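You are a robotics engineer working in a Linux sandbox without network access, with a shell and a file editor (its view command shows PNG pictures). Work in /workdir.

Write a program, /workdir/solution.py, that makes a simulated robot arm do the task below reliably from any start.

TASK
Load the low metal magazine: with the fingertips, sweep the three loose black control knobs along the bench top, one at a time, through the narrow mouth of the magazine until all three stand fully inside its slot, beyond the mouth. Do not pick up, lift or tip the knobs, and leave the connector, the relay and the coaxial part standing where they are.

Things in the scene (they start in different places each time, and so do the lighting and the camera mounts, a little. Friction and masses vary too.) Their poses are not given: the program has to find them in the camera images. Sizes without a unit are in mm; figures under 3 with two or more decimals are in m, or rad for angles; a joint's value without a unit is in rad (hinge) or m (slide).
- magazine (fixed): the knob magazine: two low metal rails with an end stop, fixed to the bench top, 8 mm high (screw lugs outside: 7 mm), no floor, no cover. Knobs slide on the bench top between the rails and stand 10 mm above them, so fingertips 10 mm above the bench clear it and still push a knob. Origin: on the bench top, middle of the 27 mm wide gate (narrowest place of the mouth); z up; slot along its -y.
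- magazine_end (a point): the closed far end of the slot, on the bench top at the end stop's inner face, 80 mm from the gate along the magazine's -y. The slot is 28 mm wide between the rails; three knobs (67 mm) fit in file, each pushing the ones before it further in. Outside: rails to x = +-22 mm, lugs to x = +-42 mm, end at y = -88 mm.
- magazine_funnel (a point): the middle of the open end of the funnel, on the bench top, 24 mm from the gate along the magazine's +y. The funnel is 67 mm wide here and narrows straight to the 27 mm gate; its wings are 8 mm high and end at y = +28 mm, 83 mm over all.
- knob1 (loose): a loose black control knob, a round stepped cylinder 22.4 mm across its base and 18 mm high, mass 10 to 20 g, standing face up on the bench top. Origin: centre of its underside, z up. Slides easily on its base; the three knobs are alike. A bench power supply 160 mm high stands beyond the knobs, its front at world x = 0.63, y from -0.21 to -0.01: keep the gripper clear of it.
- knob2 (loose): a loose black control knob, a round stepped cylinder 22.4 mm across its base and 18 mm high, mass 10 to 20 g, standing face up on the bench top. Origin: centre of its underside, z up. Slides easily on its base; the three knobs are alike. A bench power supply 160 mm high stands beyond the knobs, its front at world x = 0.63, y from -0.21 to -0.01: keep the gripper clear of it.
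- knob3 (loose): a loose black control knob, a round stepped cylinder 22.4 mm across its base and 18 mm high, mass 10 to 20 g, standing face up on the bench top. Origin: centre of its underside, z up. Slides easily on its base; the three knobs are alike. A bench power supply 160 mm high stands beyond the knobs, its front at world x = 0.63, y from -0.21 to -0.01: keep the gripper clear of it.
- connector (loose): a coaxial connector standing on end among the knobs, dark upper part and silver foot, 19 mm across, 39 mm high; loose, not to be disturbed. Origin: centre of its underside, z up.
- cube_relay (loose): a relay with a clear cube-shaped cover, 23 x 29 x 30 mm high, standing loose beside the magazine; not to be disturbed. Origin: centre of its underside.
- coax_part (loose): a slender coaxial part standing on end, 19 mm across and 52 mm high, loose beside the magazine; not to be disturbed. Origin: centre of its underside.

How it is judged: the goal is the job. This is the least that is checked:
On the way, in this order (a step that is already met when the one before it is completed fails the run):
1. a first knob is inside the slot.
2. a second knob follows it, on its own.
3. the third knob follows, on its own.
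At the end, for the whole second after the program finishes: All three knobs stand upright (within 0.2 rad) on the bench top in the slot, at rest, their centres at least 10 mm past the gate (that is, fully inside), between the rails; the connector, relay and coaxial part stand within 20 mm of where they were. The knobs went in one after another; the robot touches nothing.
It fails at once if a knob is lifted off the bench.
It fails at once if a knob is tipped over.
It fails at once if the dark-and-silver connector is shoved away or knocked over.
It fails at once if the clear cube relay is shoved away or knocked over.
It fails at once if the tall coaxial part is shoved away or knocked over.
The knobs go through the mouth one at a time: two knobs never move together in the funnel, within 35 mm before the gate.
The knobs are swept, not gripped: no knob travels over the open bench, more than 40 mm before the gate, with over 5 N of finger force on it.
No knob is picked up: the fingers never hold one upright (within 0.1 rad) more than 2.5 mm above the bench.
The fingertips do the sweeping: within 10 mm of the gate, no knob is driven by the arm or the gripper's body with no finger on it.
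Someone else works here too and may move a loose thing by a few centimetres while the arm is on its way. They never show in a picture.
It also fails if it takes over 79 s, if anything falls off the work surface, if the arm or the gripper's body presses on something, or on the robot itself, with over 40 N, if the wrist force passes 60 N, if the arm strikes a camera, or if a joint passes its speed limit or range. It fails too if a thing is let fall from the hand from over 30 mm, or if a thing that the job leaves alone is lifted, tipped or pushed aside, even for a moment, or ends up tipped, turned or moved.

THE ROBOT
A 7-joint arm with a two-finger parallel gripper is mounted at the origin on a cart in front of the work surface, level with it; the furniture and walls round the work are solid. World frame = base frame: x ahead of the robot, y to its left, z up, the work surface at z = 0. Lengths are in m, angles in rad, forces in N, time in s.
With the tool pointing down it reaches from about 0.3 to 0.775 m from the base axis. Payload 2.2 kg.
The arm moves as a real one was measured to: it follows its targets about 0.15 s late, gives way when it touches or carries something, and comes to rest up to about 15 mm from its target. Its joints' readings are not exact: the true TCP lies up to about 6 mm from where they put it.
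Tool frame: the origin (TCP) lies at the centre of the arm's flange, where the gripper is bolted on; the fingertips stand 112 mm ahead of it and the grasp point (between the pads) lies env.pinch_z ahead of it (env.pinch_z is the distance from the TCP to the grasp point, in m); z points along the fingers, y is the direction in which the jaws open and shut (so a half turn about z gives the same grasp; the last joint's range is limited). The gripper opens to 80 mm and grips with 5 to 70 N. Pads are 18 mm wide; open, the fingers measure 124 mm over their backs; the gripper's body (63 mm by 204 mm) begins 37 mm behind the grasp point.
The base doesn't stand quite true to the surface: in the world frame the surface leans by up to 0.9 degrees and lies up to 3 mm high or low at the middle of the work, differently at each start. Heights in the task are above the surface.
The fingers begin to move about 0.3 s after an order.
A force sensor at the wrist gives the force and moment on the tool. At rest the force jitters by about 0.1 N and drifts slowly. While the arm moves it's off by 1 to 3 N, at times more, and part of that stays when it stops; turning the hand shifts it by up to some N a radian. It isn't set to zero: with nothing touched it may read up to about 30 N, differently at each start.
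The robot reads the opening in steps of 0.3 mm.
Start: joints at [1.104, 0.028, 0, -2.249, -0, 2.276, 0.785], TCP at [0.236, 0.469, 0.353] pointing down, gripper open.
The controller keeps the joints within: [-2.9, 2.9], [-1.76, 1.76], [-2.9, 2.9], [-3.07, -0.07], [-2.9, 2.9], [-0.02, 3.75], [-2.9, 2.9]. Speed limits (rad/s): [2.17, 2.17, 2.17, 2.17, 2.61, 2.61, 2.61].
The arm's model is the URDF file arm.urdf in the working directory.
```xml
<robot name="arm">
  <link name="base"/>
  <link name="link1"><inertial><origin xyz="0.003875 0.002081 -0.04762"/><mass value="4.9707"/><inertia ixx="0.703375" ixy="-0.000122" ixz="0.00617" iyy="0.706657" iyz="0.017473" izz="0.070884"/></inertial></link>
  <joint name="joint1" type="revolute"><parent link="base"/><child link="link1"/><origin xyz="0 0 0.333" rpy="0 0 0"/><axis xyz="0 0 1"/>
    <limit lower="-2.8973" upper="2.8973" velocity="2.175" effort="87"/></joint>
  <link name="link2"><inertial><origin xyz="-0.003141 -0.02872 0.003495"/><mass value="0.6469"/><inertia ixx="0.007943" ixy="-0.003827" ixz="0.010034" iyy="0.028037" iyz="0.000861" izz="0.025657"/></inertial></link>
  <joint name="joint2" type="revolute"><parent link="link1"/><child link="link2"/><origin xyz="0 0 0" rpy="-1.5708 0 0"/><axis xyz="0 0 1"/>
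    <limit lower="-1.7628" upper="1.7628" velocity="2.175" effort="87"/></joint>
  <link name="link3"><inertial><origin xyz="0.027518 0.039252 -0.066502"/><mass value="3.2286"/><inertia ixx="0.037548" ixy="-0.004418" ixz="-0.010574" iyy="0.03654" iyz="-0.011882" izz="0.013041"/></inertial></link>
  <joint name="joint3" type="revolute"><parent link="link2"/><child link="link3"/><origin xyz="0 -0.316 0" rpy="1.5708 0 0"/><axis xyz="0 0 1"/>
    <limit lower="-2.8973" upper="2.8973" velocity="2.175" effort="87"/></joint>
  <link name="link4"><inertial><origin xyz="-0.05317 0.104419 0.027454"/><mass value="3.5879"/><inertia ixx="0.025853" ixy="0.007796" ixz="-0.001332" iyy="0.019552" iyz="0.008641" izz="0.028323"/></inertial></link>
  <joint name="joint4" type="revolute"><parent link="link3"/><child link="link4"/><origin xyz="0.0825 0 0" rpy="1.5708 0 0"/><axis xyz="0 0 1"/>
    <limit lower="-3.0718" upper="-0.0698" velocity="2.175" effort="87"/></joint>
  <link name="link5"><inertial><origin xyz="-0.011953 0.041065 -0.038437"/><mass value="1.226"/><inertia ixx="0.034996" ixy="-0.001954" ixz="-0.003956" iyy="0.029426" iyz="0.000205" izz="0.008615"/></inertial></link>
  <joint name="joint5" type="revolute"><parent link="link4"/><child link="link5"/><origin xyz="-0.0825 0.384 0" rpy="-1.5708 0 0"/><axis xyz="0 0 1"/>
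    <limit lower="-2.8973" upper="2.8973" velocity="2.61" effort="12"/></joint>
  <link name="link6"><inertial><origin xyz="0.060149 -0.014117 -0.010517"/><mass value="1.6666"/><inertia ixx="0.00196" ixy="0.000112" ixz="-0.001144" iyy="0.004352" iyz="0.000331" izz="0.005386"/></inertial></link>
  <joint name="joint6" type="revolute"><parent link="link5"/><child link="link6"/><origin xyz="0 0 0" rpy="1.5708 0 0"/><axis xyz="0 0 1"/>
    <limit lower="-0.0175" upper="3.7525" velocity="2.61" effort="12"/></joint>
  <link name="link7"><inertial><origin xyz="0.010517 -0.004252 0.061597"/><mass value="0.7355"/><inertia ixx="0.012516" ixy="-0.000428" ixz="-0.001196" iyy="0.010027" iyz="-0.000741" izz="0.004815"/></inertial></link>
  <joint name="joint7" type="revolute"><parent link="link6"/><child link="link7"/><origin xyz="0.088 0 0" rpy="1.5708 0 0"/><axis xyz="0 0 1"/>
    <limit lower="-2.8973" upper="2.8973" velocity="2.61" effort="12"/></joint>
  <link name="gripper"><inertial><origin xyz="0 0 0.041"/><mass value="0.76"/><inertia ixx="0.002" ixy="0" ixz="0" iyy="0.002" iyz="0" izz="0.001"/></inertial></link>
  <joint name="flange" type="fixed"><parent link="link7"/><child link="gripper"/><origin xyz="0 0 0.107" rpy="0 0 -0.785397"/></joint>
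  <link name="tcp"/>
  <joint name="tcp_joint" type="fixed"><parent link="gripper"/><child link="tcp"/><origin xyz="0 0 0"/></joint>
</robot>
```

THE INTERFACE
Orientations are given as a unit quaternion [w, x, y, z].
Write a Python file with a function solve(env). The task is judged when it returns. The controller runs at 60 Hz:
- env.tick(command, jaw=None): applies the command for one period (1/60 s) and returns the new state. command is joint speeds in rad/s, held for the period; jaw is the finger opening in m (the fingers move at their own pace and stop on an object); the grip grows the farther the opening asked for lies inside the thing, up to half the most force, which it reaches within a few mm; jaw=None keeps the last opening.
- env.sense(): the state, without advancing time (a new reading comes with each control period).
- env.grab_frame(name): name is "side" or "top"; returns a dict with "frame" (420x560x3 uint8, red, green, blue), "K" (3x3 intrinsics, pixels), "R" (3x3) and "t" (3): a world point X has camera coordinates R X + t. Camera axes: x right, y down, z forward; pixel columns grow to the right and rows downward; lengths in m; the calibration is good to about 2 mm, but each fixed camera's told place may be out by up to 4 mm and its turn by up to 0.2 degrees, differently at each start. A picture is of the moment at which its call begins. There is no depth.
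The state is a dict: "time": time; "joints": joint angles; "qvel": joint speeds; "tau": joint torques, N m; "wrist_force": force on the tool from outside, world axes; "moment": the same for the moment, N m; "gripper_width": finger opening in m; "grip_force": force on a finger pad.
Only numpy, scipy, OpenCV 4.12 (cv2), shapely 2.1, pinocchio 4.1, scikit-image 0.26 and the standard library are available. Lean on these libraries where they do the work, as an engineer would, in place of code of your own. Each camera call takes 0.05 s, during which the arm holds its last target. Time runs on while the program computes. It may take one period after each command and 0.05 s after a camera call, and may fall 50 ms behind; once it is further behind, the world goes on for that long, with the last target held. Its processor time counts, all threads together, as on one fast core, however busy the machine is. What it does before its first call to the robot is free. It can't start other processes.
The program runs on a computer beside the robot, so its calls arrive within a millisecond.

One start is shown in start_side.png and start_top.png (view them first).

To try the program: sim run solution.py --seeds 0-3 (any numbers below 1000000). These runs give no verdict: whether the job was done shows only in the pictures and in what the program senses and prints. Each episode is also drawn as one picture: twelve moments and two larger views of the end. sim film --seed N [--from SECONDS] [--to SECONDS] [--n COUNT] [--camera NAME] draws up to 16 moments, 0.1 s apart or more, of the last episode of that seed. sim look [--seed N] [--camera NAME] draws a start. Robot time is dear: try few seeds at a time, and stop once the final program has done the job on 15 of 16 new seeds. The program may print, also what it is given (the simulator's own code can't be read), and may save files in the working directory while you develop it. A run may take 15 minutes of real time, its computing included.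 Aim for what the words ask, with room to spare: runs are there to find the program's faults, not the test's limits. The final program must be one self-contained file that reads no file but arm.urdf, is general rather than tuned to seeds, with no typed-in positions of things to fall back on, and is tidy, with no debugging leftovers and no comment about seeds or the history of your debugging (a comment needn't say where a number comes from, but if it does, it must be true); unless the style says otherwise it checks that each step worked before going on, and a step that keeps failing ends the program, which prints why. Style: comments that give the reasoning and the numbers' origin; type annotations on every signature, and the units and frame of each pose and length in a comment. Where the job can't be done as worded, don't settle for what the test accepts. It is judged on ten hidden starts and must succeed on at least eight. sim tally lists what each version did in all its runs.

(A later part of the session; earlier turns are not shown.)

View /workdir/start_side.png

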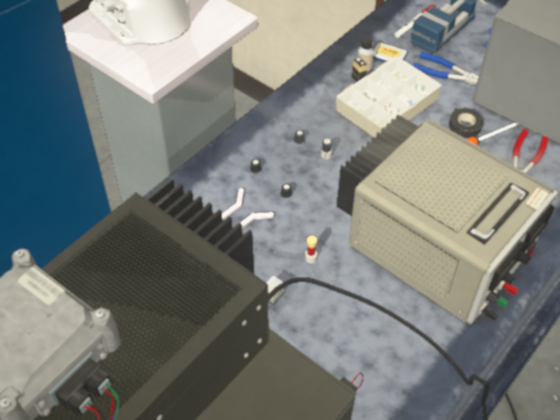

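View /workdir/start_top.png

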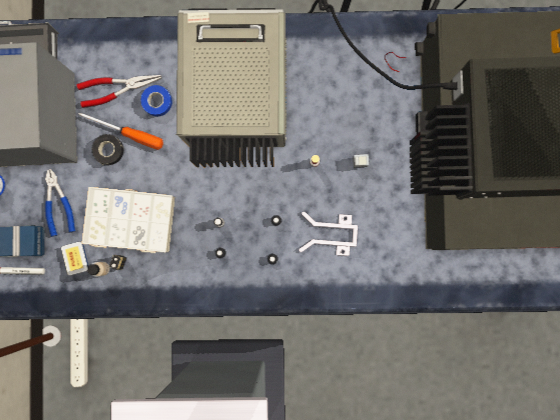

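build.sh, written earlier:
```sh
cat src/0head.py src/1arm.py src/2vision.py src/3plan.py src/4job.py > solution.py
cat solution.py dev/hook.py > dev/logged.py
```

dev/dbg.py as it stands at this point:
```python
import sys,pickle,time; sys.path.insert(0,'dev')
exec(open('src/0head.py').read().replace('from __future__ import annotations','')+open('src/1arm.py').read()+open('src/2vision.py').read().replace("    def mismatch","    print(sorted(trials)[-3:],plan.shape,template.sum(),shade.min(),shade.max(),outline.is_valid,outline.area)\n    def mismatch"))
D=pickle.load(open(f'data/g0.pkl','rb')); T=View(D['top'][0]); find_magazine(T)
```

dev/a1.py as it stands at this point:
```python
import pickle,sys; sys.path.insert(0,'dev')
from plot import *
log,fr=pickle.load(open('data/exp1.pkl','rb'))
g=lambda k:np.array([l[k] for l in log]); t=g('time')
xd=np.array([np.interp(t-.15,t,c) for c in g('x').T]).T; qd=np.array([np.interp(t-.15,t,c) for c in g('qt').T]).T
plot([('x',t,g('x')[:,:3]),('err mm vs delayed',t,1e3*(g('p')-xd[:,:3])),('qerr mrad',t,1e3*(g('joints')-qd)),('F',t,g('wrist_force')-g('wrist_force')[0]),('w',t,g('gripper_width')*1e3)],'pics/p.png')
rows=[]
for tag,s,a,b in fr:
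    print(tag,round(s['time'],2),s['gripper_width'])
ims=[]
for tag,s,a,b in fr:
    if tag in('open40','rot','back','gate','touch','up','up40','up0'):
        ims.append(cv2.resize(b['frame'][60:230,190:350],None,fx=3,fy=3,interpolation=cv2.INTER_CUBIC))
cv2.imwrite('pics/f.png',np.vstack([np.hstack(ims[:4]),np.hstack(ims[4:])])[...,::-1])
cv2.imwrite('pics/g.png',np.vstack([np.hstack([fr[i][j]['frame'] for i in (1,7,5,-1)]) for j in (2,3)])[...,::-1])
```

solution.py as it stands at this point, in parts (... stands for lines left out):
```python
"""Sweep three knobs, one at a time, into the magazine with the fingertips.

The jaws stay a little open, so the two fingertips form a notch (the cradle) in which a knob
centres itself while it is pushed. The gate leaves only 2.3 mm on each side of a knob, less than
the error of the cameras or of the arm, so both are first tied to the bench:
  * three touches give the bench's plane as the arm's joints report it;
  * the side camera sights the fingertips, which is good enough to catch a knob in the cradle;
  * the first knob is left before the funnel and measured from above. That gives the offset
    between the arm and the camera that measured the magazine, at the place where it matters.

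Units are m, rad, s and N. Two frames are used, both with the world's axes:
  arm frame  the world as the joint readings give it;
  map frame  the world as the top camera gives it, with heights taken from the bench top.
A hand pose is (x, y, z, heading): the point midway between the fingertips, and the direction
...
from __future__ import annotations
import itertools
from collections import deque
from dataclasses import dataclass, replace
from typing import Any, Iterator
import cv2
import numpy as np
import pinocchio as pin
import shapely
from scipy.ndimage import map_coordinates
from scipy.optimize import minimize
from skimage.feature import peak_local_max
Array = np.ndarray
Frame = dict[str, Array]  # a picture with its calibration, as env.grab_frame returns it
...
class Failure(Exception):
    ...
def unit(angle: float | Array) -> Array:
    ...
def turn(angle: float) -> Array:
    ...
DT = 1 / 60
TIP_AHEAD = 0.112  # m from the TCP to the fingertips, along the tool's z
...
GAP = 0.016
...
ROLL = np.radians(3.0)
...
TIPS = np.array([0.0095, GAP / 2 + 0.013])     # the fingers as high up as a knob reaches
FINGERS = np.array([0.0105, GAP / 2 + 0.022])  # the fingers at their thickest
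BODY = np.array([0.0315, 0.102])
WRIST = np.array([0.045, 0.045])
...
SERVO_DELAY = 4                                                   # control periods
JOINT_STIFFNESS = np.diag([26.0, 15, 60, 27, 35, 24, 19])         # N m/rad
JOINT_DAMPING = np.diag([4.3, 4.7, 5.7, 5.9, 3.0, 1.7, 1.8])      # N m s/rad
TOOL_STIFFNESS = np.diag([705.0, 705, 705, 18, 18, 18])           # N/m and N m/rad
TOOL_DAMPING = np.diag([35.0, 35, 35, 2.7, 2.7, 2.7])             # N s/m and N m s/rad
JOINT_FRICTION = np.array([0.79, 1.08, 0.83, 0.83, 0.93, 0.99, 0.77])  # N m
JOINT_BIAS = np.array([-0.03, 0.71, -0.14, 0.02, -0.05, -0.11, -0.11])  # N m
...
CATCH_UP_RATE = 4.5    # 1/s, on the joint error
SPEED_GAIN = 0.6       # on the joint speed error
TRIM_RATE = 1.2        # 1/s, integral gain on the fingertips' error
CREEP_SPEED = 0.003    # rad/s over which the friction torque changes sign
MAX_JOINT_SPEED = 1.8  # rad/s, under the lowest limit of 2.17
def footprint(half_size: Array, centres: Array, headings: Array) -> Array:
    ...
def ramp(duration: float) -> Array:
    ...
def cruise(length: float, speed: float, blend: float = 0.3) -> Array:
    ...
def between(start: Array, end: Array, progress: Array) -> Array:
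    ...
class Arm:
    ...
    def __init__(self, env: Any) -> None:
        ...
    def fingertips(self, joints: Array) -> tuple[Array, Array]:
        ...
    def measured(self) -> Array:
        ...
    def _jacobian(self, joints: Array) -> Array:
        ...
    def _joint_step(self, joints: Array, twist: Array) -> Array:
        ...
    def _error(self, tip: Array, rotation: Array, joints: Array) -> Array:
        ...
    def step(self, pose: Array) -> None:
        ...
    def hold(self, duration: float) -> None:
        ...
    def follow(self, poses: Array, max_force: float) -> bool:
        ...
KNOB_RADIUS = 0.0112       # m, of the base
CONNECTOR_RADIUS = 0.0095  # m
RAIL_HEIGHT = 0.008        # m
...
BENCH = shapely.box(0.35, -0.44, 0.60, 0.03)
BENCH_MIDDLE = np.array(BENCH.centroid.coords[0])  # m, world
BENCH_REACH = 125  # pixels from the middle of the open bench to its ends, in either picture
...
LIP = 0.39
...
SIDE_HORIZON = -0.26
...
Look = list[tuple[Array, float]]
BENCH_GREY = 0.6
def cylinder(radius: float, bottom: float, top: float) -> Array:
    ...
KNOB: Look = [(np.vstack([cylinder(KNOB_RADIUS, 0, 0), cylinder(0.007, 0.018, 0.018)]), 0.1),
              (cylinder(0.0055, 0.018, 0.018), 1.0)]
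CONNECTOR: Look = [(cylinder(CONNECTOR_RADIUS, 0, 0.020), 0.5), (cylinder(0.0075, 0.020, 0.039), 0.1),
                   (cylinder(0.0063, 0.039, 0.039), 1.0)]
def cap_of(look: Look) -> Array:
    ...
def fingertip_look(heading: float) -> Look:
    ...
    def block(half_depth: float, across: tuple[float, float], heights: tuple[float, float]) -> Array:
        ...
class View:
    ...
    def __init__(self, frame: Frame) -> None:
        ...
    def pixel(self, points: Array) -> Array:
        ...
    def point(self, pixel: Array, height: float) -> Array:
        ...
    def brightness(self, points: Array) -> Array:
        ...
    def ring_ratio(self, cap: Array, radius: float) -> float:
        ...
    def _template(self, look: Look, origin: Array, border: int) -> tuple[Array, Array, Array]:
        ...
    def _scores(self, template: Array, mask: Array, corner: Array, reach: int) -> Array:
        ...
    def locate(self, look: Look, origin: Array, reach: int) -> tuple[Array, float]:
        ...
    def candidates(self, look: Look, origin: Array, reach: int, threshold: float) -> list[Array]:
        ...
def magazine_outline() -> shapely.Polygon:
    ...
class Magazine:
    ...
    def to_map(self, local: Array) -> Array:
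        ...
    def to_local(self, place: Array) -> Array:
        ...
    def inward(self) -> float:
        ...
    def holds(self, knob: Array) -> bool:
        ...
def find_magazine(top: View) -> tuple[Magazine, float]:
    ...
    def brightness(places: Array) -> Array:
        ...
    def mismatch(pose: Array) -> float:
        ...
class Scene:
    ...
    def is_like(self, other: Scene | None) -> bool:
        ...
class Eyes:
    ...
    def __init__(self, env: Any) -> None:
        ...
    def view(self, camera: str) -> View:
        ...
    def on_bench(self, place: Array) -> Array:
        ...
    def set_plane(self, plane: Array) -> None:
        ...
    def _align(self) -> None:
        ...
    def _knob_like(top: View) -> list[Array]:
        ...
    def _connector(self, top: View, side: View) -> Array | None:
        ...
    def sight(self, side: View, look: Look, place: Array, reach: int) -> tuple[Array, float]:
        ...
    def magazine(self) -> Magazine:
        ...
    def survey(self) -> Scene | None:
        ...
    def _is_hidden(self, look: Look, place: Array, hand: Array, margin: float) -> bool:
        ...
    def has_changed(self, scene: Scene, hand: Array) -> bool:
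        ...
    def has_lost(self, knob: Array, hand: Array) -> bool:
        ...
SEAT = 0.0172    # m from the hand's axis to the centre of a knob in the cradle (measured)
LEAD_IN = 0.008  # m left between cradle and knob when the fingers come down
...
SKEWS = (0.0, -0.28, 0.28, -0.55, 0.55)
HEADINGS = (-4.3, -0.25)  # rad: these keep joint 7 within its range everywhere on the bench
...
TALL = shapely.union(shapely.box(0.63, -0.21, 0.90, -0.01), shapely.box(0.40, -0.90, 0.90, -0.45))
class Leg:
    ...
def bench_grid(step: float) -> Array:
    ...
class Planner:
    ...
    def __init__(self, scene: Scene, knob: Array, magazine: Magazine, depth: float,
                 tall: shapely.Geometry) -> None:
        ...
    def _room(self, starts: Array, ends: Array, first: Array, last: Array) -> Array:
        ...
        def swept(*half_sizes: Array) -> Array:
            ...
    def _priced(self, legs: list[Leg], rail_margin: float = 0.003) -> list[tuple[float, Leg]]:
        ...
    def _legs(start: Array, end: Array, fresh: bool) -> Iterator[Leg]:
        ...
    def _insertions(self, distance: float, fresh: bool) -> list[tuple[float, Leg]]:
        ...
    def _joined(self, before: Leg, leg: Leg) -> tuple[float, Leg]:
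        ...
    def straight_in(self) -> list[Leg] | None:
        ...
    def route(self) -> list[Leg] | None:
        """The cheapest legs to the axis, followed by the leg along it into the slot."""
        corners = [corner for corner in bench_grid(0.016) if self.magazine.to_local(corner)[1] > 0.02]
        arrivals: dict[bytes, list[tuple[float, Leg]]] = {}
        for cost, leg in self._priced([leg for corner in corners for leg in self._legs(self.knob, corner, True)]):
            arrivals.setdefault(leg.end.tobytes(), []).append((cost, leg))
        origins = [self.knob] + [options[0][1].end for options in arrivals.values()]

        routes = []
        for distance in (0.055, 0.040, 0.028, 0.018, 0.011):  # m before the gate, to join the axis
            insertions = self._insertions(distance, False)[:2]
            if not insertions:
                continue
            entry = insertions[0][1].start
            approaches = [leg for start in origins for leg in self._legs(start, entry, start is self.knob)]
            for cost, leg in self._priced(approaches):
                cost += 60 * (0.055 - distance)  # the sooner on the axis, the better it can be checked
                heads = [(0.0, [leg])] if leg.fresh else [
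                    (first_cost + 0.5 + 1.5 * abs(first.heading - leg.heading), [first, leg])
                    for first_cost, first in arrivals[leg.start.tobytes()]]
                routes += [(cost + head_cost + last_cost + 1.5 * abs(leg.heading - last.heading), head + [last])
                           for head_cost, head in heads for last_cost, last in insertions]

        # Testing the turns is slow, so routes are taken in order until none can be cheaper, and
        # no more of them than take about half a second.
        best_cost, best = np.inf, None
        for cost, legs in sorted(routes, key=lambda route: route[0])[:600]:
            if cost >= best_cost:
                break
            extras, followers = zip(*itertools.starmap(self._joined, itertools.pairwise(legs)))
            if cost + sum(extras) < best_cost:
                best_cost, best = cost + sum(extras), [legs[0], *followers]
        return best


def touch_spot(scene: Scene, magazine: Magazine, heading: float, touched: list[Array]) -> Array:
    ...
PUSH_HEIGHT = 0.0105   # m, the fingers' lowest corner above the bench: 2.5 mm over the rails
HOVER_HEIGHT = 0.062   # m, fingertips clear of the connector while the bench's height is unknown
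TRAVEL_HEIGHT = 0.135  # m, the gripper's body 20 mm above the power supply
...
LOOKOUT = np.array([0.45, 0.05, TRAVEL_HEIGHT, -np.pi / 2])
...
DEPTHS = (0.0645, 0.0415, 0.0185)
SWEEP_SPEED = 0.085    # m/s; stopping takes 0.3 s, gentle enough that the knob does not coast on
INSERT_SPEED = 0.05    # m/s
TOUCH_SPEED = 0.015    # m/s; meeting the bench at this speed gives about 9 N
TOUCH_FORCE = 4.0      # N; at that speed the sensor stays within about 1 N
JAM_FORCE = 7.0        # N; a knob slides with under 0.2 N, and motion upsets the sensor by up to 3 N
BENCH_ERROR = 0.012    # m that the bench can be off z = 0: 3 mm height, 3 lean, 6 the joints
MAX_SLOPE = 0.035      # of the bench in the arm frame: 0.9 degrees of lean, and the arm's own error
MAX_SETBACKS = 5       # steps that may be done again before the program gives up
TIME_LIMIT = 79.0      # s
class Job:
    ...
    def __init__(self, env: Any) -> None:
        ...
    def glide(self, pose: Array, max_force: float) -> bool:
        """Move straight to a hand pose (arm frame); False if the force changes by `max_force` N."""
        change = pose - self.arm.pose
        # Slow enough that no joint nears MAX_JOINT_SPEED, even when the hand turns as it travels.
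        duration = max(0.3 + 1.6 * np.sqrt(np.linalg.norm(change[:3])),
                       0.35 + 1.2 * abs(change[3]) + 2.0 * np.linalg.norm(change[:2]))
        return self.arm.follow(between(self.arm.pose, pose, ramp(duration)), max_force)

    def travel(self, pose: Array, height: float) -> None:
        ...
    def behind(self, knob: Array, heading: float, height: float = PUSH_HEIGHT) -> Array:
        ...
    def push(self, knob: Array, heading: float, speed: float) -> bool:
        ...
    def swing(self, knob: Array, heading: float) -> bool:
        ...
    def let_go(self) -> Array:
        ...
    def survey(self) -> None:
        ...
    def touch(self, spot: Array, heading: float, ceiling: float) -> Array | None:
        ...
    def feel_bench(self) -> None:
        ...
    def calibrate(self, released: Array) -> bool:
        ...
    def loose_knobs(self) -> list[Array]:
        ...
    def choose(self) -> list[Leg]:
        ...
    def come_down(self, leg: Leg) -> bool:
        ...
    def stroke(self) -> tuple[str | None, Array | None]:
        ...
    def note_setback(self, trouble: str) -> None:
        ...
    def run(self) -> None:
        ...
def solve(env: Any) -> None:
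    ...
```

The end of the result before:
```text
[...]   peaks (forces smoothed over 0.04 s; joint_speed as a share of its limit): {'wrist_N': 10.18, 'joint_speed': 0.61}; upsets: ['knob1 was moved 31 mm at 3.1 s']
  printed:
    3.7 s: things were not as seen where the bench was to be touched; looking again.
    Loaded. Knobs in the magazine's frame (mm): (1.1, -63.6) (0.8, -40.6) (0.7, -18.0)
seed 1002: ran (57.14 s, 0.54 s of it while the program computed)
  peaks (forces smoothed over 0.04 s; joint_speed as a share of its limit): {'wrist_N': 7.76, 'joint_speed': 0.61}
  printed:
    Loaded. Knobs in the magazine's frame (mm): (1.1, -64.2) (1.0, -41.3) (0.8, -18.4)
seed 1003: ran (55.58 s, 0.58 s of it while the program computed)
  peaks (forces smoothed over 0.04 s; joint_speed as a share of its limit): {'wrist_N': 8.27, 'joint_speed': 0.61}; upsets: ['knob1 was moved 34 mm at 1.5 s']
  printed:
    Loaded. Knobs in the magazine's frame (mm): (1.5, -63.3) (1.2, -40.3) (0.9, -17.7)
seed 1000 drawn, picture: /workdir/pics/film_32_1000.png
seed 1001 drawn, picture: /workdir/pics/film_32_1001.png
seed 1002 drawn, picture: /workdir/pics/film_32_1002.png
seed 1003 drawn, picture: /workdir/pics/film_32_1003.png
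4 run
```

```bash
cd /workdir; python3 - <<'E'
def sub(f,*pairs):
    s=open(f).read()
    for a,b in pairs: assert a in s,a; s=s.replace(a,b)
    open(f,'w').write(s)
sub('src/0head.py',("left before the funnel and","left short of the gate and"))
sub('src/4job.py',("no joint nears MAX_JOINT_SPEED","the joints stay under MAX_JOINT_SPEED"),(", even when the hand turns as it travels.",", even if the hand turns as it goes."))
sub('src/3plan.py',("""        for cost, leg in self._priced([leg for corner in corners for leg in self._legs(self.knob, corner, True)]):
""","""        openings = [leg for corner in corners for leg in self._legs(self.knob, corner, True)]
        for cost, leg in self._priced(openings):
"""),("list[tuple[float, Leg]]] = {}\n","list[tuple[float, Leg]]] = {}  # the free first legs, by corner\n"))
E
sh dev/build.sh; sed -n 462,690p solution.py; grep -n -i "seed\|debug\|todo" solution.py
```

View /workdir/pics/film_32_1003.png

```text
    def sight(self, side: View, look: Look, place: Array, reach: int) -> tuple[Array, float]:
        """Where (m, map frame) the side camera finds a thing near `place`, and how well."""
        found, score = side.locate(look, self.on_bench(place + self.shift), reach)
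        return found[:2] - self.shift, score

    def magazine(self) -> Magazine:
        """The better fit from the first picture and a fresh one: the arm's shadow may spoil either."""
        magazine, score = max(map(find_magazine, (self.first_top, self.view("top"))), key=lambda fit: fit[1])
        if score < 0.7:
            raise Failure(f"the magazine was not found (best correlation {score:.2f})")
        return magazine

    def survey(self) -> Scene | None:
        """Find the knobs and the connector; None if they are not all in sight."""
        top, side = self.view("top"), self.view("side")
        connector = self._connector(top, side)
        if connector is None:
            return None
        knobs = [place for place in self._knob_like(top) if np.linalg.norm(place - connector) > KNOB_RADIUS][:3]
        if len(knobs) < 3:
            return None
        watched = [(KNOB, knob) for knob in knobs if self.sight(side, KNOB, knob, 1)[1] > 0.8]
        return Scene(knobs, connector, watched + [(CONNECTOR, connector)])

    def _is_hidden(self, look: Look, place: Array, hand: Array, margin: float) -> bool:
        """Whether the side camera's view of a thing at `place` (m, map frame) is blocked.

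        The hand (pose in the arm frame) blocks it if it is within `margin` m of the lines of
        sight to the thing's foot and cap.
        """
        if place[1] < SIDE_HORIZON:
            return True
        for half_size, bottom, top in ((FINGERS, 0.0, 0.046), (BODY, 0.046, 0.17), (WRIST, 0.11, 0.40)):
            block = shapely.Polygon(footprint(half_size, hand[None, :2], hand[3:])[0])
            for start in self.on_bench(place) + np.array([np.zeros(3), cap_of(look)]):
                ray = self.first_side.position - start
                rises = np.maximum(hand[2] + np.array([bottom, top]) - start[2], 0)
                if block.distance(shapely.LineString(start[:2] + np.outer(rises, ray[:2] / ray[2]))) < margin:
                    return True
        return False

    def has_changed(self, scene: Scene, hand: Array) -> bool:
        """Whether a thing that is not hidden by the hand (pose, arm frame) has left its place."""
        side = self.view("side")
        for look, place in scene.watched:
            if not self._is_hidden(look, place, hand, 0.014):
                seen, score = self.sight(side, look, place, 3)
                if score < 0.6 or np.linalg.norm(seen - place) > 0.005:
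                    return True
        return False

    def has_lost(self, knob: Array, hand: Array) -> bool:
        """Whether the knob is seen not to be in the cradle, at `knob` (m, map frame)."""
        seen, score = self.sight(self.view("side"), KNOB, knob, 6)
        if score > 0.75:
            return np.linalg.norm(seen - knob) > 0.0045  # a knob out of the notch is over 8 mm off
        return not self._is_hidden(KNOB, knob, hand, 0.005)


# ------------------------------------------------------------------------------------- planning

SEAT = 0.0172    # m from the hand's axis to the centre of a knob in the cradle (measured)
LEAD_IN = 0.008  # m left between cradle and knob when the fingers come down
# Angles (rad) by which the cradle may face away from its travel, to swing the gripper's body clear
# of the power supply. In trials the knob stayed seated at 0.6.
SKEWS = (0.0, -0.28, 0.28, -0.55, 0.55)
HEADINGS = (-4.3, -0.25)  # rad: these keep joint 7 within its range everywhere on the bench
# What is too tall for the gripper's body to pass over (m, world): the power supply as the task
# gives it, and the equipment beyond the magazine as triangulated from the two cameras.
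TALL = shapely.union(shapely.box(0.63, -0.21, 0.90, -0.01), shapely.box(0.40, -0.90, 0.90, -0.45))


@dataclass(frozen=True)
class Leg:
    """A straight push of a knob."""
    start: Array         # m, map frame, the knob's centre
    end: Array           # m, map frame
    heading: float       # rad, of the cradle
    fresh: bool = False  # the fingers come down anew for it, rather than swing round the knob


def bench_grid(step: float) -> Array:
    """Places (m, map frame), `step` m apart, far enough inside the open bench for the fingers."""
    _, y_min, x_max, y_max = BENCH.buffer(-0.035).bounds
    return np.mgrid[LIP + 0.040:x_max:step, y_min:y_max:step].reshape(2, -1).T


class Planner:
    """Finds one knob's way into the slot: to the axis, straight or round one corner, and in.

    Costs are roughly the seconds that a move takes, plus fines for skew and for tight passes.
    """

    def __init__(self, scene: Scene, knob: Array, magazine: Magazine, depth: float,
                 tall: shapely.Geometry) -> None:
        """`knob` is one of the scene's, to go `depth` m in; the gripper's body stays out of `tall`.

        Both `knob` and `tall` are in m in the map frame.
        """
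        self.knob, self.magazine, self.tall = knob, magazine, tall
        self.goal = magazine.to_map([0, -depth])
        others = [other for other in scene.knobs if other is not knob and not magazine.holds(other)]
        self.connector = shapely.Point(scene.connector).buffer(CONNECTOR_RADIUS, 4)
        self.loose = shapely.MultiPoint(others).buffer(KNOB_RADIUS, 4).union(self.connector)
        self.rails = shapely.transform(magazine_outline().simplify(0.001), magazine.to_map)

    def _room(self, starts: Array, ends: Array, first: Array, last: Array) -> Array:
        """Room to spare (m) for the hand, for each of several moves of the seated knob.

        The knob goes from `starts` to `ends` (m, map frame), the heading from `first` to `last`.
        """
        def swept(*half_sizes: Array) -> Array:
            """The ground that parts of the hand with these half sizes (m) pass over."""
            corners = [footprint(half_size, knobs - SEAT * unit(headings).T, headings)
                       for half_size in half_sizes for knobs, headings in ((starts, first), (ends, last))]
            return shapely.convex_hull(shapely.linestrings(np.concatenate(corners, axis=1)))

        tips = swept(TIPS)
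        # Loose things are known to about 2 mm; twice that is kept free.
        return np.min([shapely.distance(tips, self.loose) - 0.004,
                       shapely.distance(swept(FINGERS), self.connector) - 0.004,
                       shapely.distance(tips, BENCH.exterior) - 0.001,
                       shapely.distance(swept(BODY, WRIST), self.tall)], axis=0)

    def _priced(self, legs: list[Leg], rail_margin: float = 0.003) -> list[tuple[float, Leg]]:
        """The legs that are free, each with its cost; the knob keeps `rail_margin` m off the rails."""
        if not legs:
            return []
        starts, ends = np.array([leg.start for leg in legs]), np.array([leg.end for leg in legs])
        headings = np.array([leg.heading for leg in legs])
        lead_ins = (LEAD_IN * np.array([leg.fresh for leg in legs]) * unit(headings)).T
        tracks = shapely.linestrings(np.stack([starts, ends], axis=1))
        room = np.min([self._room(starts - lead_ins, ends, headings, headings),
                       shapely.distance(tracks, self.loose) - KNOB_RADIUS - 0.004,
                       shapely.distance(tracks, self.rails) - KNOB_RADIUS - rail_margin], axis=0)
        lengths = shapely.length(tracks)
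        skew = 1 - np.einsum("ij,ji->i", ends - starts, unit(headings)) / lengths
        costs = 0.5 + lengths / 0.085 + 15 * skew + 50000 * np.maximum(0.008 - room, 0) ** 2
        return [(cost, leg) for cost, leg, spare in zip(costs, legs, room) if spare > 0]

    @staticmethod
    def _legs(start: Array, end: Array, fresh: bool) -> Iterator[Leg]:
        """The ways to push from `start` to `end` (m); none if too short to seat the knob."""
        dx, dy = end - start
        if np.hypot(dx, dy) > 0.007:
            for skew in SKEWS:
                heading = (np.arctan2(dy, dx) + skew - np.pi / 2) % (2 * np.pi) - 1.5 * np.pi
                if HEADINGS[0] < heading < HEADINGS[1]:
                    yield Leg(start, end, heading, fresh)

    def _insertions(self, distance: float, fresh: bool) -> list[tuple[float, Leg]]:
        """The free pushes along the axis from `distance` m before the gate, cheapest first."""
        legs = list(self._legs(self.magazine.to_map([0, distance]), self.goal, fresh))
        return sorted(self._priced(legs, -np.inf), key=lambda priced: priced[0])

    def _joined(self, before: Leg, leg: Leg) -> tuple[float, Leg]:
        """How `leg` can follow `before`, and the extra cost: by a swing, or by lifting over."""
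        headings, places = np.linspace(before.heading, leg.heading, 9), np.tile(leg.start, (8, 1))
        if self._room(places, places, headings[:-1], headings[1:]).min() > 0:
            return 0.0, leg
        anew = replace(leg, fresh=True)
        backed = (leg.start - LEAD_IN * unit(leg.heading))[None]
        return 4.0 if self._room(backed, backed, headings[-1:], headings[-1:])[0] > 0 else np.inf, anew

    def straight_in(self) -> list[Leg] | None:
        """The one leg for a knob that stands on the axis already, within the cradle's catch."""
        x, y = self.magazine.to_local(self.knob)
        options = self._insertions(y, True) if abs(x) < 0.005 and y < 0.065 else []
        return [options[0][1]] if options else None

    def route(self) -> list[Leg] | None:
        """The cheapest legs to the axis, followed by the leg along it into the slot."""
        corners = [corner for corner in bench_grid(0.016) if self.magazine.to_local(corner)[1] > 0.02]
        arrivals: dict[bytes, list[tuple[float, Leg]]] = {}  # the free first legs, by corner
        openings = [leg for corner in corners for leg in self._legs(self.knob, corner, True)]
        for cost, leg in self._priced(openings):
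            arrivals.setdefault(leg.end.tobytes(), []).append((cost, leg))
        origins = [self.knob] + [options[0][1].end for options in arrivals.values()]

        routes = []
        for distance in (0.055, 0.040, 0.028, 0.018, 0.011):  # m before the gate, to join the axis
            insertions = self._insertions(distance, False)[:2]
            if not insertions:
                continue
            entry = insertions[0][1].start
            approaches = [leg for start in origins for leg in self._legs(start, entry, start is self.knob)]
            for cost, leg in self._priced(approaches):
                cost += 60 * (0.055 - distance)  # the sooner on the axis, the better it can be checked
                heads = [(0.0, [leg])] if leg.fresh else [
                    (first_cost + 0.5 + 1.5 * abs(first.heading - leg.heading), [first, leg])
                    for first_cost, first in arrivals[leg.start.tobytes()]]
                routes += [(cost + head_cost + last_cost + 1.5 * abs(leg.heading - last.heading), head + [last])
                           for head_cost, head in heads for last_cost, last in insertions]

        # Testing the turns is slow, so routes are taken in order until none can be cheaper, and
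        # no more of them than take about half a second.
        best_cost, best = np.inf, None
        for cost, legs in sorted(routes, key=lambda route: route[0])[:600]:
            if cost >= best_cost:
                break
            extras, followers = zip(*itertools.starmap(self._joined, itertools.pairwise(legs)))
            if cost + sum(extras) < best_cost:
                best_cost, best = cost + sum(extras), [legs[0], *followers]
        return best


def touch_spot(scene: Scene, magazine: Magazine, heading: float, touched: list[Array]) -> Array:
    """The next free place (m, map frame) at which to touch the bench, after those in `touched`.

    The hand faces `heading` (rad). The first two places spread a wide triangle; the third is by
    the funnel, where height matters most. All are in the side camera's sight.
    """
    grid = bench_grid(0.006)
    grid = grid[(magazine.to_local(grid)[:, 1] > 0.02)
                & (grid[:, 1] > SIDE_HORIZON) & (grid[:, 1] < BENCH.bounds[3] - 0.05)]
    tips, body = (shapely.polygons(footprint(size, grid, np.full(len(grid), heading))) for size in (TIPS, BODY))
    error = 0.012  # m: nothing is calibrated yet, so the errors of camera and arm add up
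    # With the fingertips on the bench the gripper's body is too low to pass over the connector,
    # or over the coaxial part, which stands beyond the open bench.
    grid = grid[(shapely.distance(tips, shapely.MultiPoint(scene.knobs)) > KNOB_RADIUS + error)
                & (shapely.distance(tips, shapely.transform(magazine_outline(), magazine.to_map)) > error)
                & (shapely.distance(body, shapely.Point(scene.connector)) > CONNECTOR_RADIUS + error)
                & (shapely.bounds(body)[:, 2] < BENCH.bounds[2])]
    near = grid[np.linalg.norm(grid - magazine.gate, axis=1).argmin()]
    if not touched:
        return grid[np.linalg.norm(grid - near, axis=1).argmax()]
    if len(touched) == 1:
        return grid[np.abs((grid - near) @ turn(np.pi / 2) @ (touched[0] - near)).argmax()]
    return near
```

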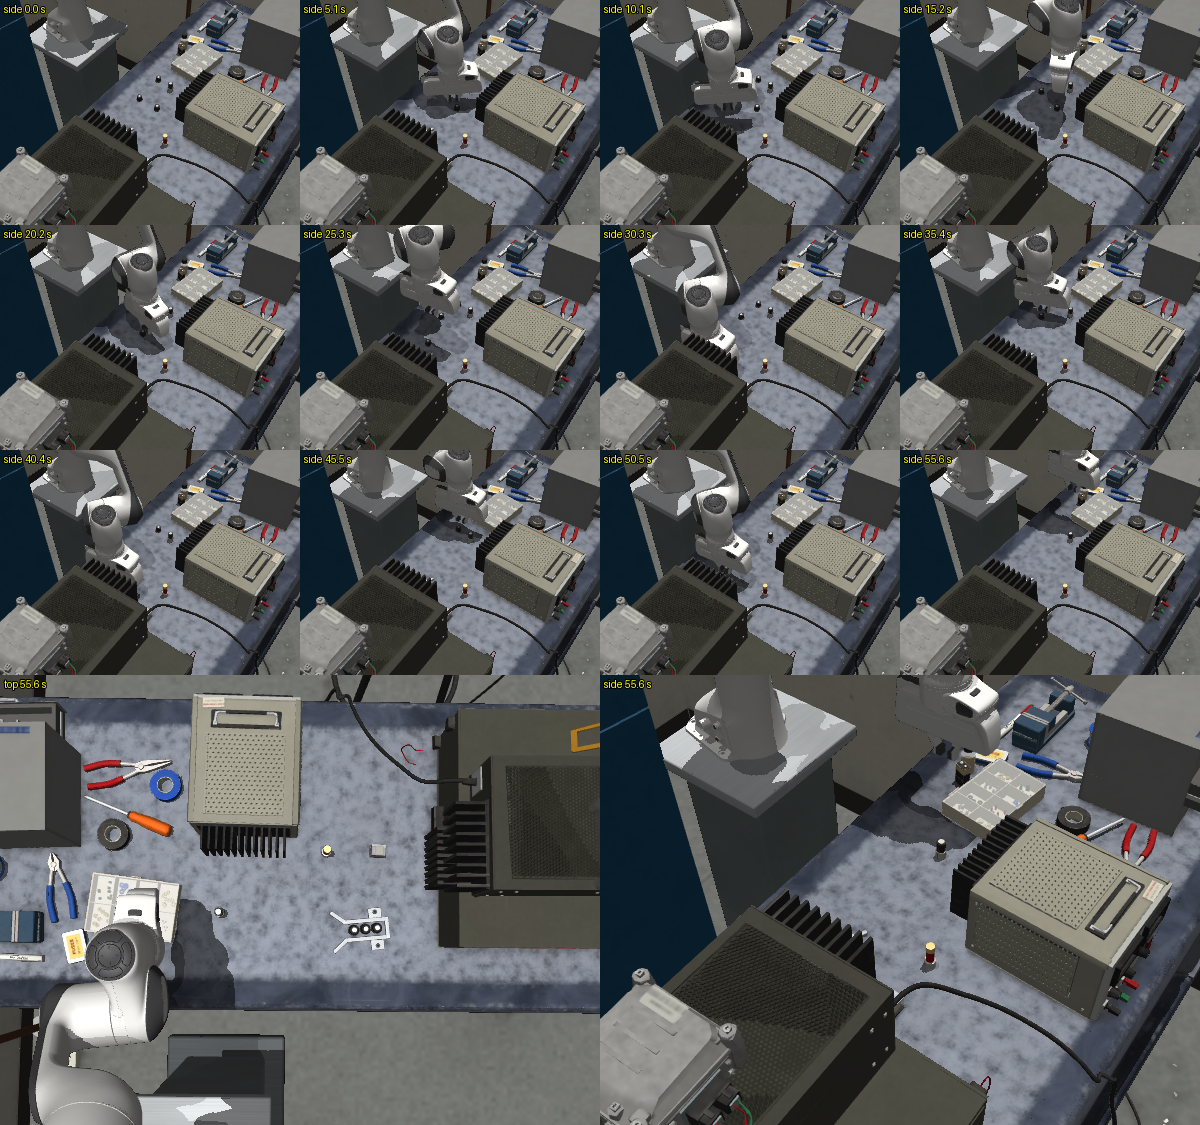

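```bash
cd /workdir; python3 - <<'E'
def sub(f,*pairs):
    s=open(f).read()
    for a,b in pairs: assert a in s,a; s=s.replace(a,b)
    open(f,'w').write(s)
sub('src/3plan.py',("# Loose things are known to about 2 mm; twice that is kept free.","# The hand finds a place on the map to about 3 mm, so 4 mm are kept free round loose things."))
sub('src/2vision.py',("        for half_size, bottom, top in ((FINGERS","        # The hand as three upright blocks, with their heights in m above the fingertips.\n        for half_size, bottom, top in ((FINGERS"))
E
sh dev/build.sh; md5sum solution.py; sim run solution.py --seeds 2000-2007
```

```text
f0798b53bc687f7233258c36e6660a0b  solution.py
seed 2000: ran (50.68 s, 0.54 s of it while the program computed)
  peaks (forces smoothed over 0.04 s; joint_speed as a share of its limit): {'wrist_N': 9.34, 'joint_speed': 0.61}; upsets: ['knob1 was moved 18 mm at 1.6 s']
  printed:
    Loaded. Knobs in the magazine's frame (mm): (1.0, -64.2) (0.8, -41.3) (0.5, -18.3)
seed 2001: ran (52.03 s, 0.55 s of it while the program computed)
  peaks (forces smoothed over 0.04 s; joint_speed as a share of its limit): {'wrist_N': 8.37, 'joint_speed': 0.61}
  printed:
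    Loaded. Knobs in the magazine's frame (mm): (1.5, -63.9) (1.3, -40.9) (0.9, -17.9)
seed 2002: ran (71.18 s, 1.02 s of it while the program computed)
  peaks (forces smoothed over 0.04 s; joint_speed as a share of its limit): {'wrist_N': 8.93, 'joint_speed': 0.61}
  printed:
    Loaded. Knobs in the magazine's frame (mm): (1.1, -63.5) (0.9, -40.8) (0.4, -17.9)
seed 2003: ran (50.74 s, 0.51 s of it while the program computed)
  peaks (forces smoothed over 0.04 s; joint_speed as a share of its limit): {'wrist_N': 8.22, 'joint_speed': 0.61}
  printed:
    Loaded. Knobs in the magazine's frame (mm): (1.2, -63.7) (0.9, -40.8) (0.5, -18.0)
seed 2004: ran (52.6 s, 0.57 s of it while the program computed)
  peaks (forces smoothed over 0.04 s; joint_speed as a share of its limit): {'wrist_N': 10.41, 'joint_speed': 0.61}; upsets: ['knob1 was moved 35 mm at 1.7 s']
  printed:
    Loaded. Knobs in the magazine's frame (mm): (1.5, -63.7) (1.4, -40.7) (1.0, -18.0)
seed 2005: ran (56.43 s, 0.61 s of it while the program computed)
  peaks (forces smoothed over 0.04 s; joint_speed as a share of its limit): {'wrist_N': 8.94, 'joint_speed': 0.61}; upsets: ['knob1 was moved 27 mm at 3.0 s']
  printed:
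    3.8 s: things were not as seen where the bench was to be touched; looking again.
    Loaded. Knobs in the magazine's frame (mm): (1.5, -63.6) (1.1, -40.8) (0.8, -17.9)
seed 2006: ran (66.22 s, 1.3 s of it while the program computed)
  peaks (forces smoothed over 0.04 s; joint_speed as a share of its limit): {'wrist_N': 8.29, 'joint_speed': 0.61}; upsets: ['knob1 was moved 24 mm at 1.6 s']
  printed:
    Loaded. Knobs in the magazine's frame (mm): (1.0, -63.3) (0.6, -40.7) (0.5, -17.9)
seed 2007: ran (52.21 s, 0.51 s of it while the program computed)
  peaks (forces smoothed over 0.04 s; joint_speed as a share of its limit): {'wrist_N': 9.13, 'joint_speed': 0.61}; upsets: ['knob1 was moved 34 mm at 1.7 s']
  printed:
    Loaded. Knobs in the magazine's frame (mm): (1.7, -63.2) (1.3, -40.5) (1.0, -17.7)
seed 2000 drawn, picture: /workdir/pics/film_40_2000.png
seed 2001 drawn, picture: /workdir/pics/film_40_2001.png
seed 2002 drawn, picture: /workdir/pics/film_40_2002.png
seed 2003 drawn, picture: /workdir/pics/film_40_2003.png
seed 2004 drawn, picture: /workdir/pics/film_40_2004.png
seed 2005 drawn, picture: /workdir/pics/film_40_2005.png
seed 2006 drawn, picture: /workdir/pics/film_40_2006.png
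seed 2007 drawn, picture: /workdir/pics/film_40_2007.png
8 run
```

View /workdir/pics/film_40_2002.png

```bash
cd /workdir; sim run solution.py --seeds 2008-2015
```

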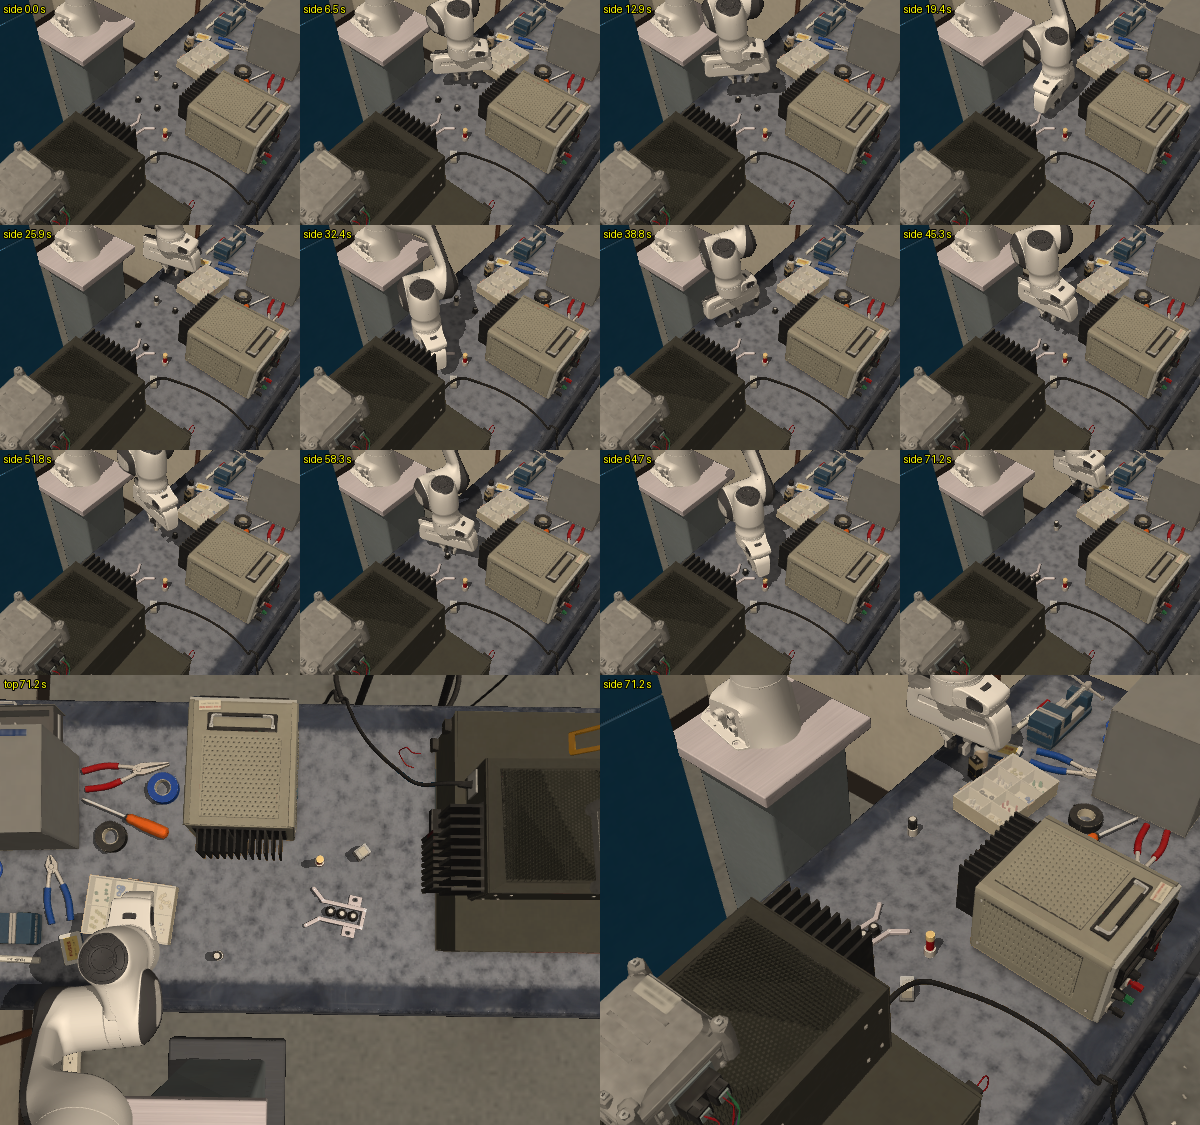

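```text
seed 2008: ran (62.96 s, 1.59 s of it while the program computed)
  peaks (forces smoothed over 0.04 s; joint_speed as a share of its limit): {'wrist_N': 9.17, 'joint_speed': 0.61}
  printed:
    Loaded. Knobs in the magazine's frame (mm): (0.3, -63.5) (0.5, -40.6) (0.0, -18.0)
seed 2009: ran (54.23 s, 0.5 s of it while the program computed)
  peaks (forces smoothed over 0.04 s; joint_speed as a share of its limit): {'wrist_N': 9.38, 'joint_speed': 0.61}; upsets: ['knob1 was moved 31 mm at 1.8 s']
  printed:
    Loaded. Knobs in the magazine's frame (mm): (0.3, -63.6) (0.2, -40.9) (0.1, -18.0)
seed 2010: ran (55.76 s, 0.53 s of it while the program computed)
  peaks (forces smoothed over 0.04 s; joint_speed as a share of its limit): {'wrist_N': 9.13, 'joint_speed': 0.61}
  printed:
    Loaded. Knobs in the magazine's frame (mm): (0.9, -63.2) (0.8, -40.4) (0.6, -17.5)
seed 2011: ran (56.84 s, 0.59 s of it while the program computed)
  peaks (forces smoothed over 0.04 s; joint_speed as a share of its limit): {'wrist_N': 8.18, 'joint_speed': 0.61}; upsets: ['knob1 was moved 30 mm at 3.1 s']
  printed:
    3.9 s: things were not as seen where the bench was to be touched; looking again.
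    Loaded. Knobs in the magazine's frame (mm): (0.8, -63.6) (0.5, -40.8) (0.4, -18.1)
seed 2012: ran (53.06 s, 0.49 s of it while the program computed)
  peaks (forces smoothed over 0.04 s; joint_speed as a share of its limit): {'wrist_N': 9.93, 'joint_speed': 0.61}
  printed:
    Loaded. Knobs in the magazine's frame (mm): (1.0, -63.9) (0.7, -40.9) (0.6, -17.9)
seed 2013: ran (56.19 s, 0.56 s of it while the program computed)
  peaks (forces smoothed over 0.04 s; joint_speed as a share of its limit): {'wrist_N': 8.18, 'joint_speed': 0.61}; upsets: ['knob1 was moved 24 mm at 1.7 s']
  printed:
    Loaded. Knobs in the magazine's frame (mm): (1.6, -63.9) (1.2, -40.9) (1.1, -17.9)
seed 2014: ran (62.99 s, 1.44 s of it while the program computed)
  peaks (forces smoothed over 0.04 s; joint_speed as a share of its limit): {'wrist_N': 8.88, 'joint_speed': 0.61}; upsets: ['knob1 was moved 28 mm at 1.6 s']
  printed:
    Loaded. Knobs in the magazine's frame (mm): (1.0, -63.6) (0.8, -40.8) (0.5, -18.1)
seed 2015: ran (55.94 s, 0.59 s of it while the program computed)
  peaks (forces smoothed over 0.04 s; joint_speed as a share of its limit): {'wrist_N': 9.04, 'joint_speed': 0.61}; upsets: ['knob1 was moved 31 mm at 2.9 s']
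  printed:
    3.7 s: things were not as seen where the bench was to be touched; looking again.
    Loaded. Knobs in the magazine's frame (mm): (1.2, -63.9) (1.0, -40.9) (0.6, -17.9)
seed 2008 drawn, picture: /workdir/pics/film_48_2008.png
seed 2009 drawn, picture: /workdir/pics/film_48_2009.png
seed 2010 drawn, picture: /workdir/pics/film_48_2010.png
seed 2011 drawn, picture: /workdir/pics/film_48_2011.png
seed 2012 drawn, picture: /workdir/pics/film_48_2012.png
seed 2013 drawn, picture: /workdir/pics/film_48_2013.png
seed 2014 drawn, picture: /workdir/pics/film_48_2014.png
seed 2015 drawn, picture: /workdir/pics/film_48_2015.png
8 run
```

```bash
cd /workdir; python3 - <<'E'
import cv2,numpy as np,glob
ims=[]
for s in range(2000,2016):
    im=cv2.imread(glob.glob(f'pics/film_*_{s}.png')[0])[815:995,190:430]; im=cv2.resize(im,None,fx=2,fy=2,interpolation=cv2.INTER_CUBIC); cv2.putText(im,str(s),(400,350),0,.7,(0,255,255),2); ims.append(im)
cv2.imwrite('pics/f.png',np.vstack([np.hstack(ims[i:i+4]) for i in range(0,16,4)]))
E
sim tally; md5sum solution.py
```

View /workdir/pics/f.png

```text
version 1, dev/grab.py: 12 runs, on seeds 0-11; peak wrist force 0 N, highest fall 0 mm, largest shift of a thing to be left alone 0 mm
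version 2, dev/exp1.py: 1 runs, on seeds 3; peak wrist force 9 N, highest fall 0 mm, largest shift of a thing to be left alone 0 mm
version 3, dev/logged.py: 2 runs, on seeds 3,7; peak wrist force 16 N, highest fall 0 mm, largest shift of a thing to be left alone 0 mm
version 4, dev/exp2.py: 1 runs, on seeds 7; peak wrist force 12 N, highest fall 0 mm, largest shift of a thing to be left alone 0 mm
version 5, dev/exp3.py: 1 runs, on seeds 7; peak wrist force 13 N, highest fall 0 mm, largest shift of a thing to be left alone 0 mm
version 6, dev/exp4.py: 1 runs, on seeds 7; peak wrist force 9 N, highest fall 0 mm, largest shift of a thing to be left alone 0 mm
version 7, dev/logged.py: 2 runs, on seeds 2-3; peak wrist force 9 N, highest fall 0 mm, largest shift of a thing to be left alone 0 mm
version 8, dev/logged.py: 4 runs, on seeds 8-11; peak wrist force 10 N, highest fall 0 mm, largest shift of a thing to be left alone 0 mm
version 9, dev/logged.py: 4 runs, on seeds 100,106,110,135; peak wrist force 10 N, highest fall 0 mm, largest shift of a thing to be left alone 0 mm
version 10, solution.py: 4 runs, on seeds 1000-1003; peak wrist force 10 N, highest fall 0 mm, largest shift of a thing to be left alone 0 mm
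version 11, solution.py as it stands: 16 runs, on seeds 2000-2015; peak wrist force 10 N, highest fall 0 mm, largest shift of a thing to be left alone 0 mm
f0798b53bc687f7233258c36e6660a0b  solution.py
```

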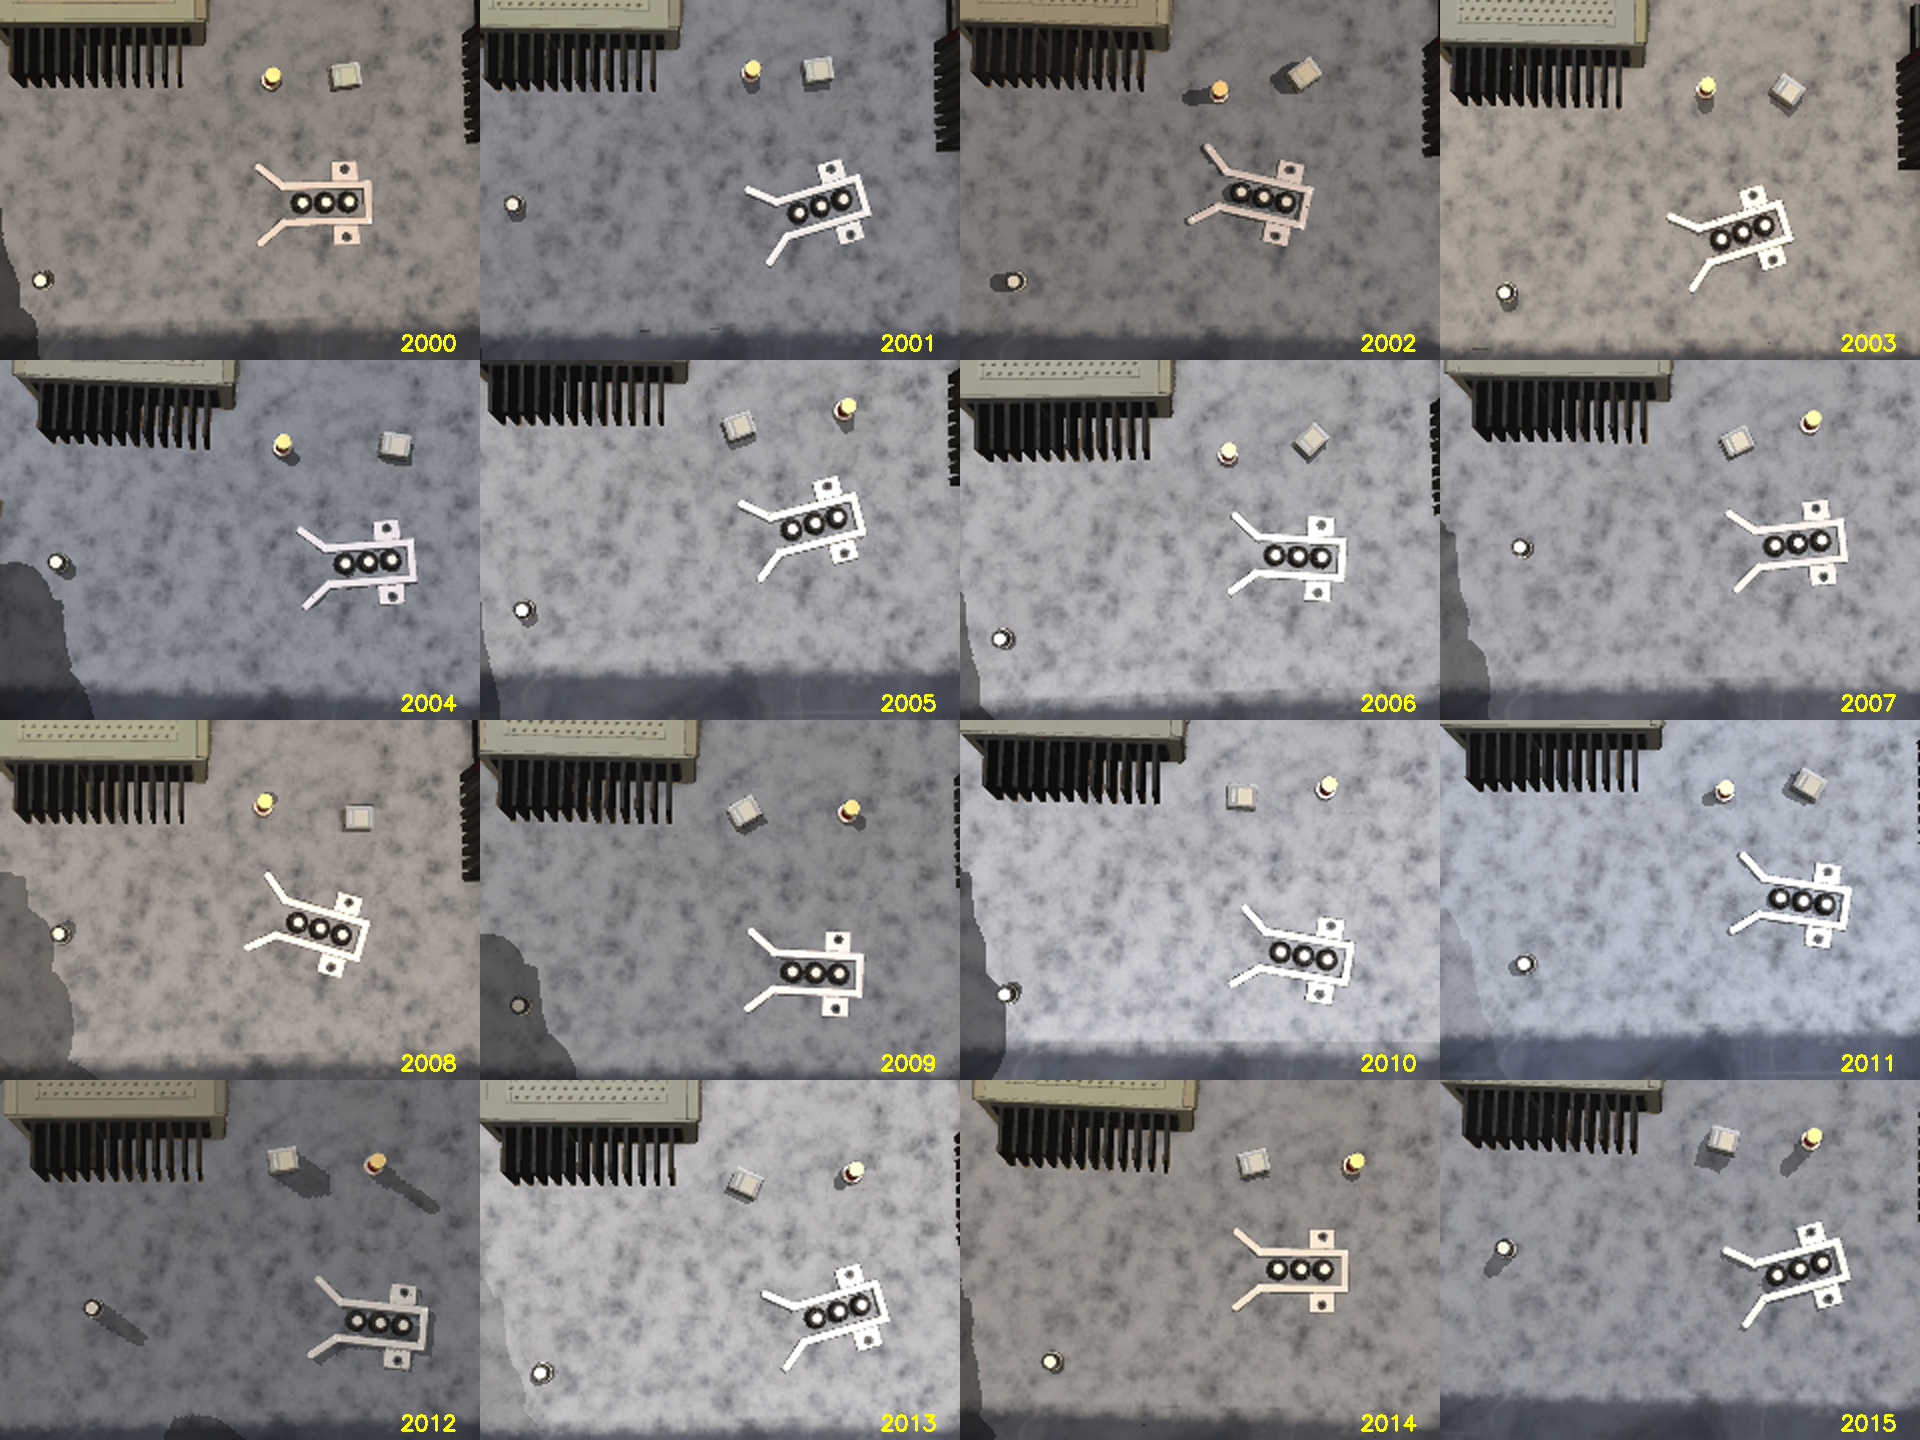

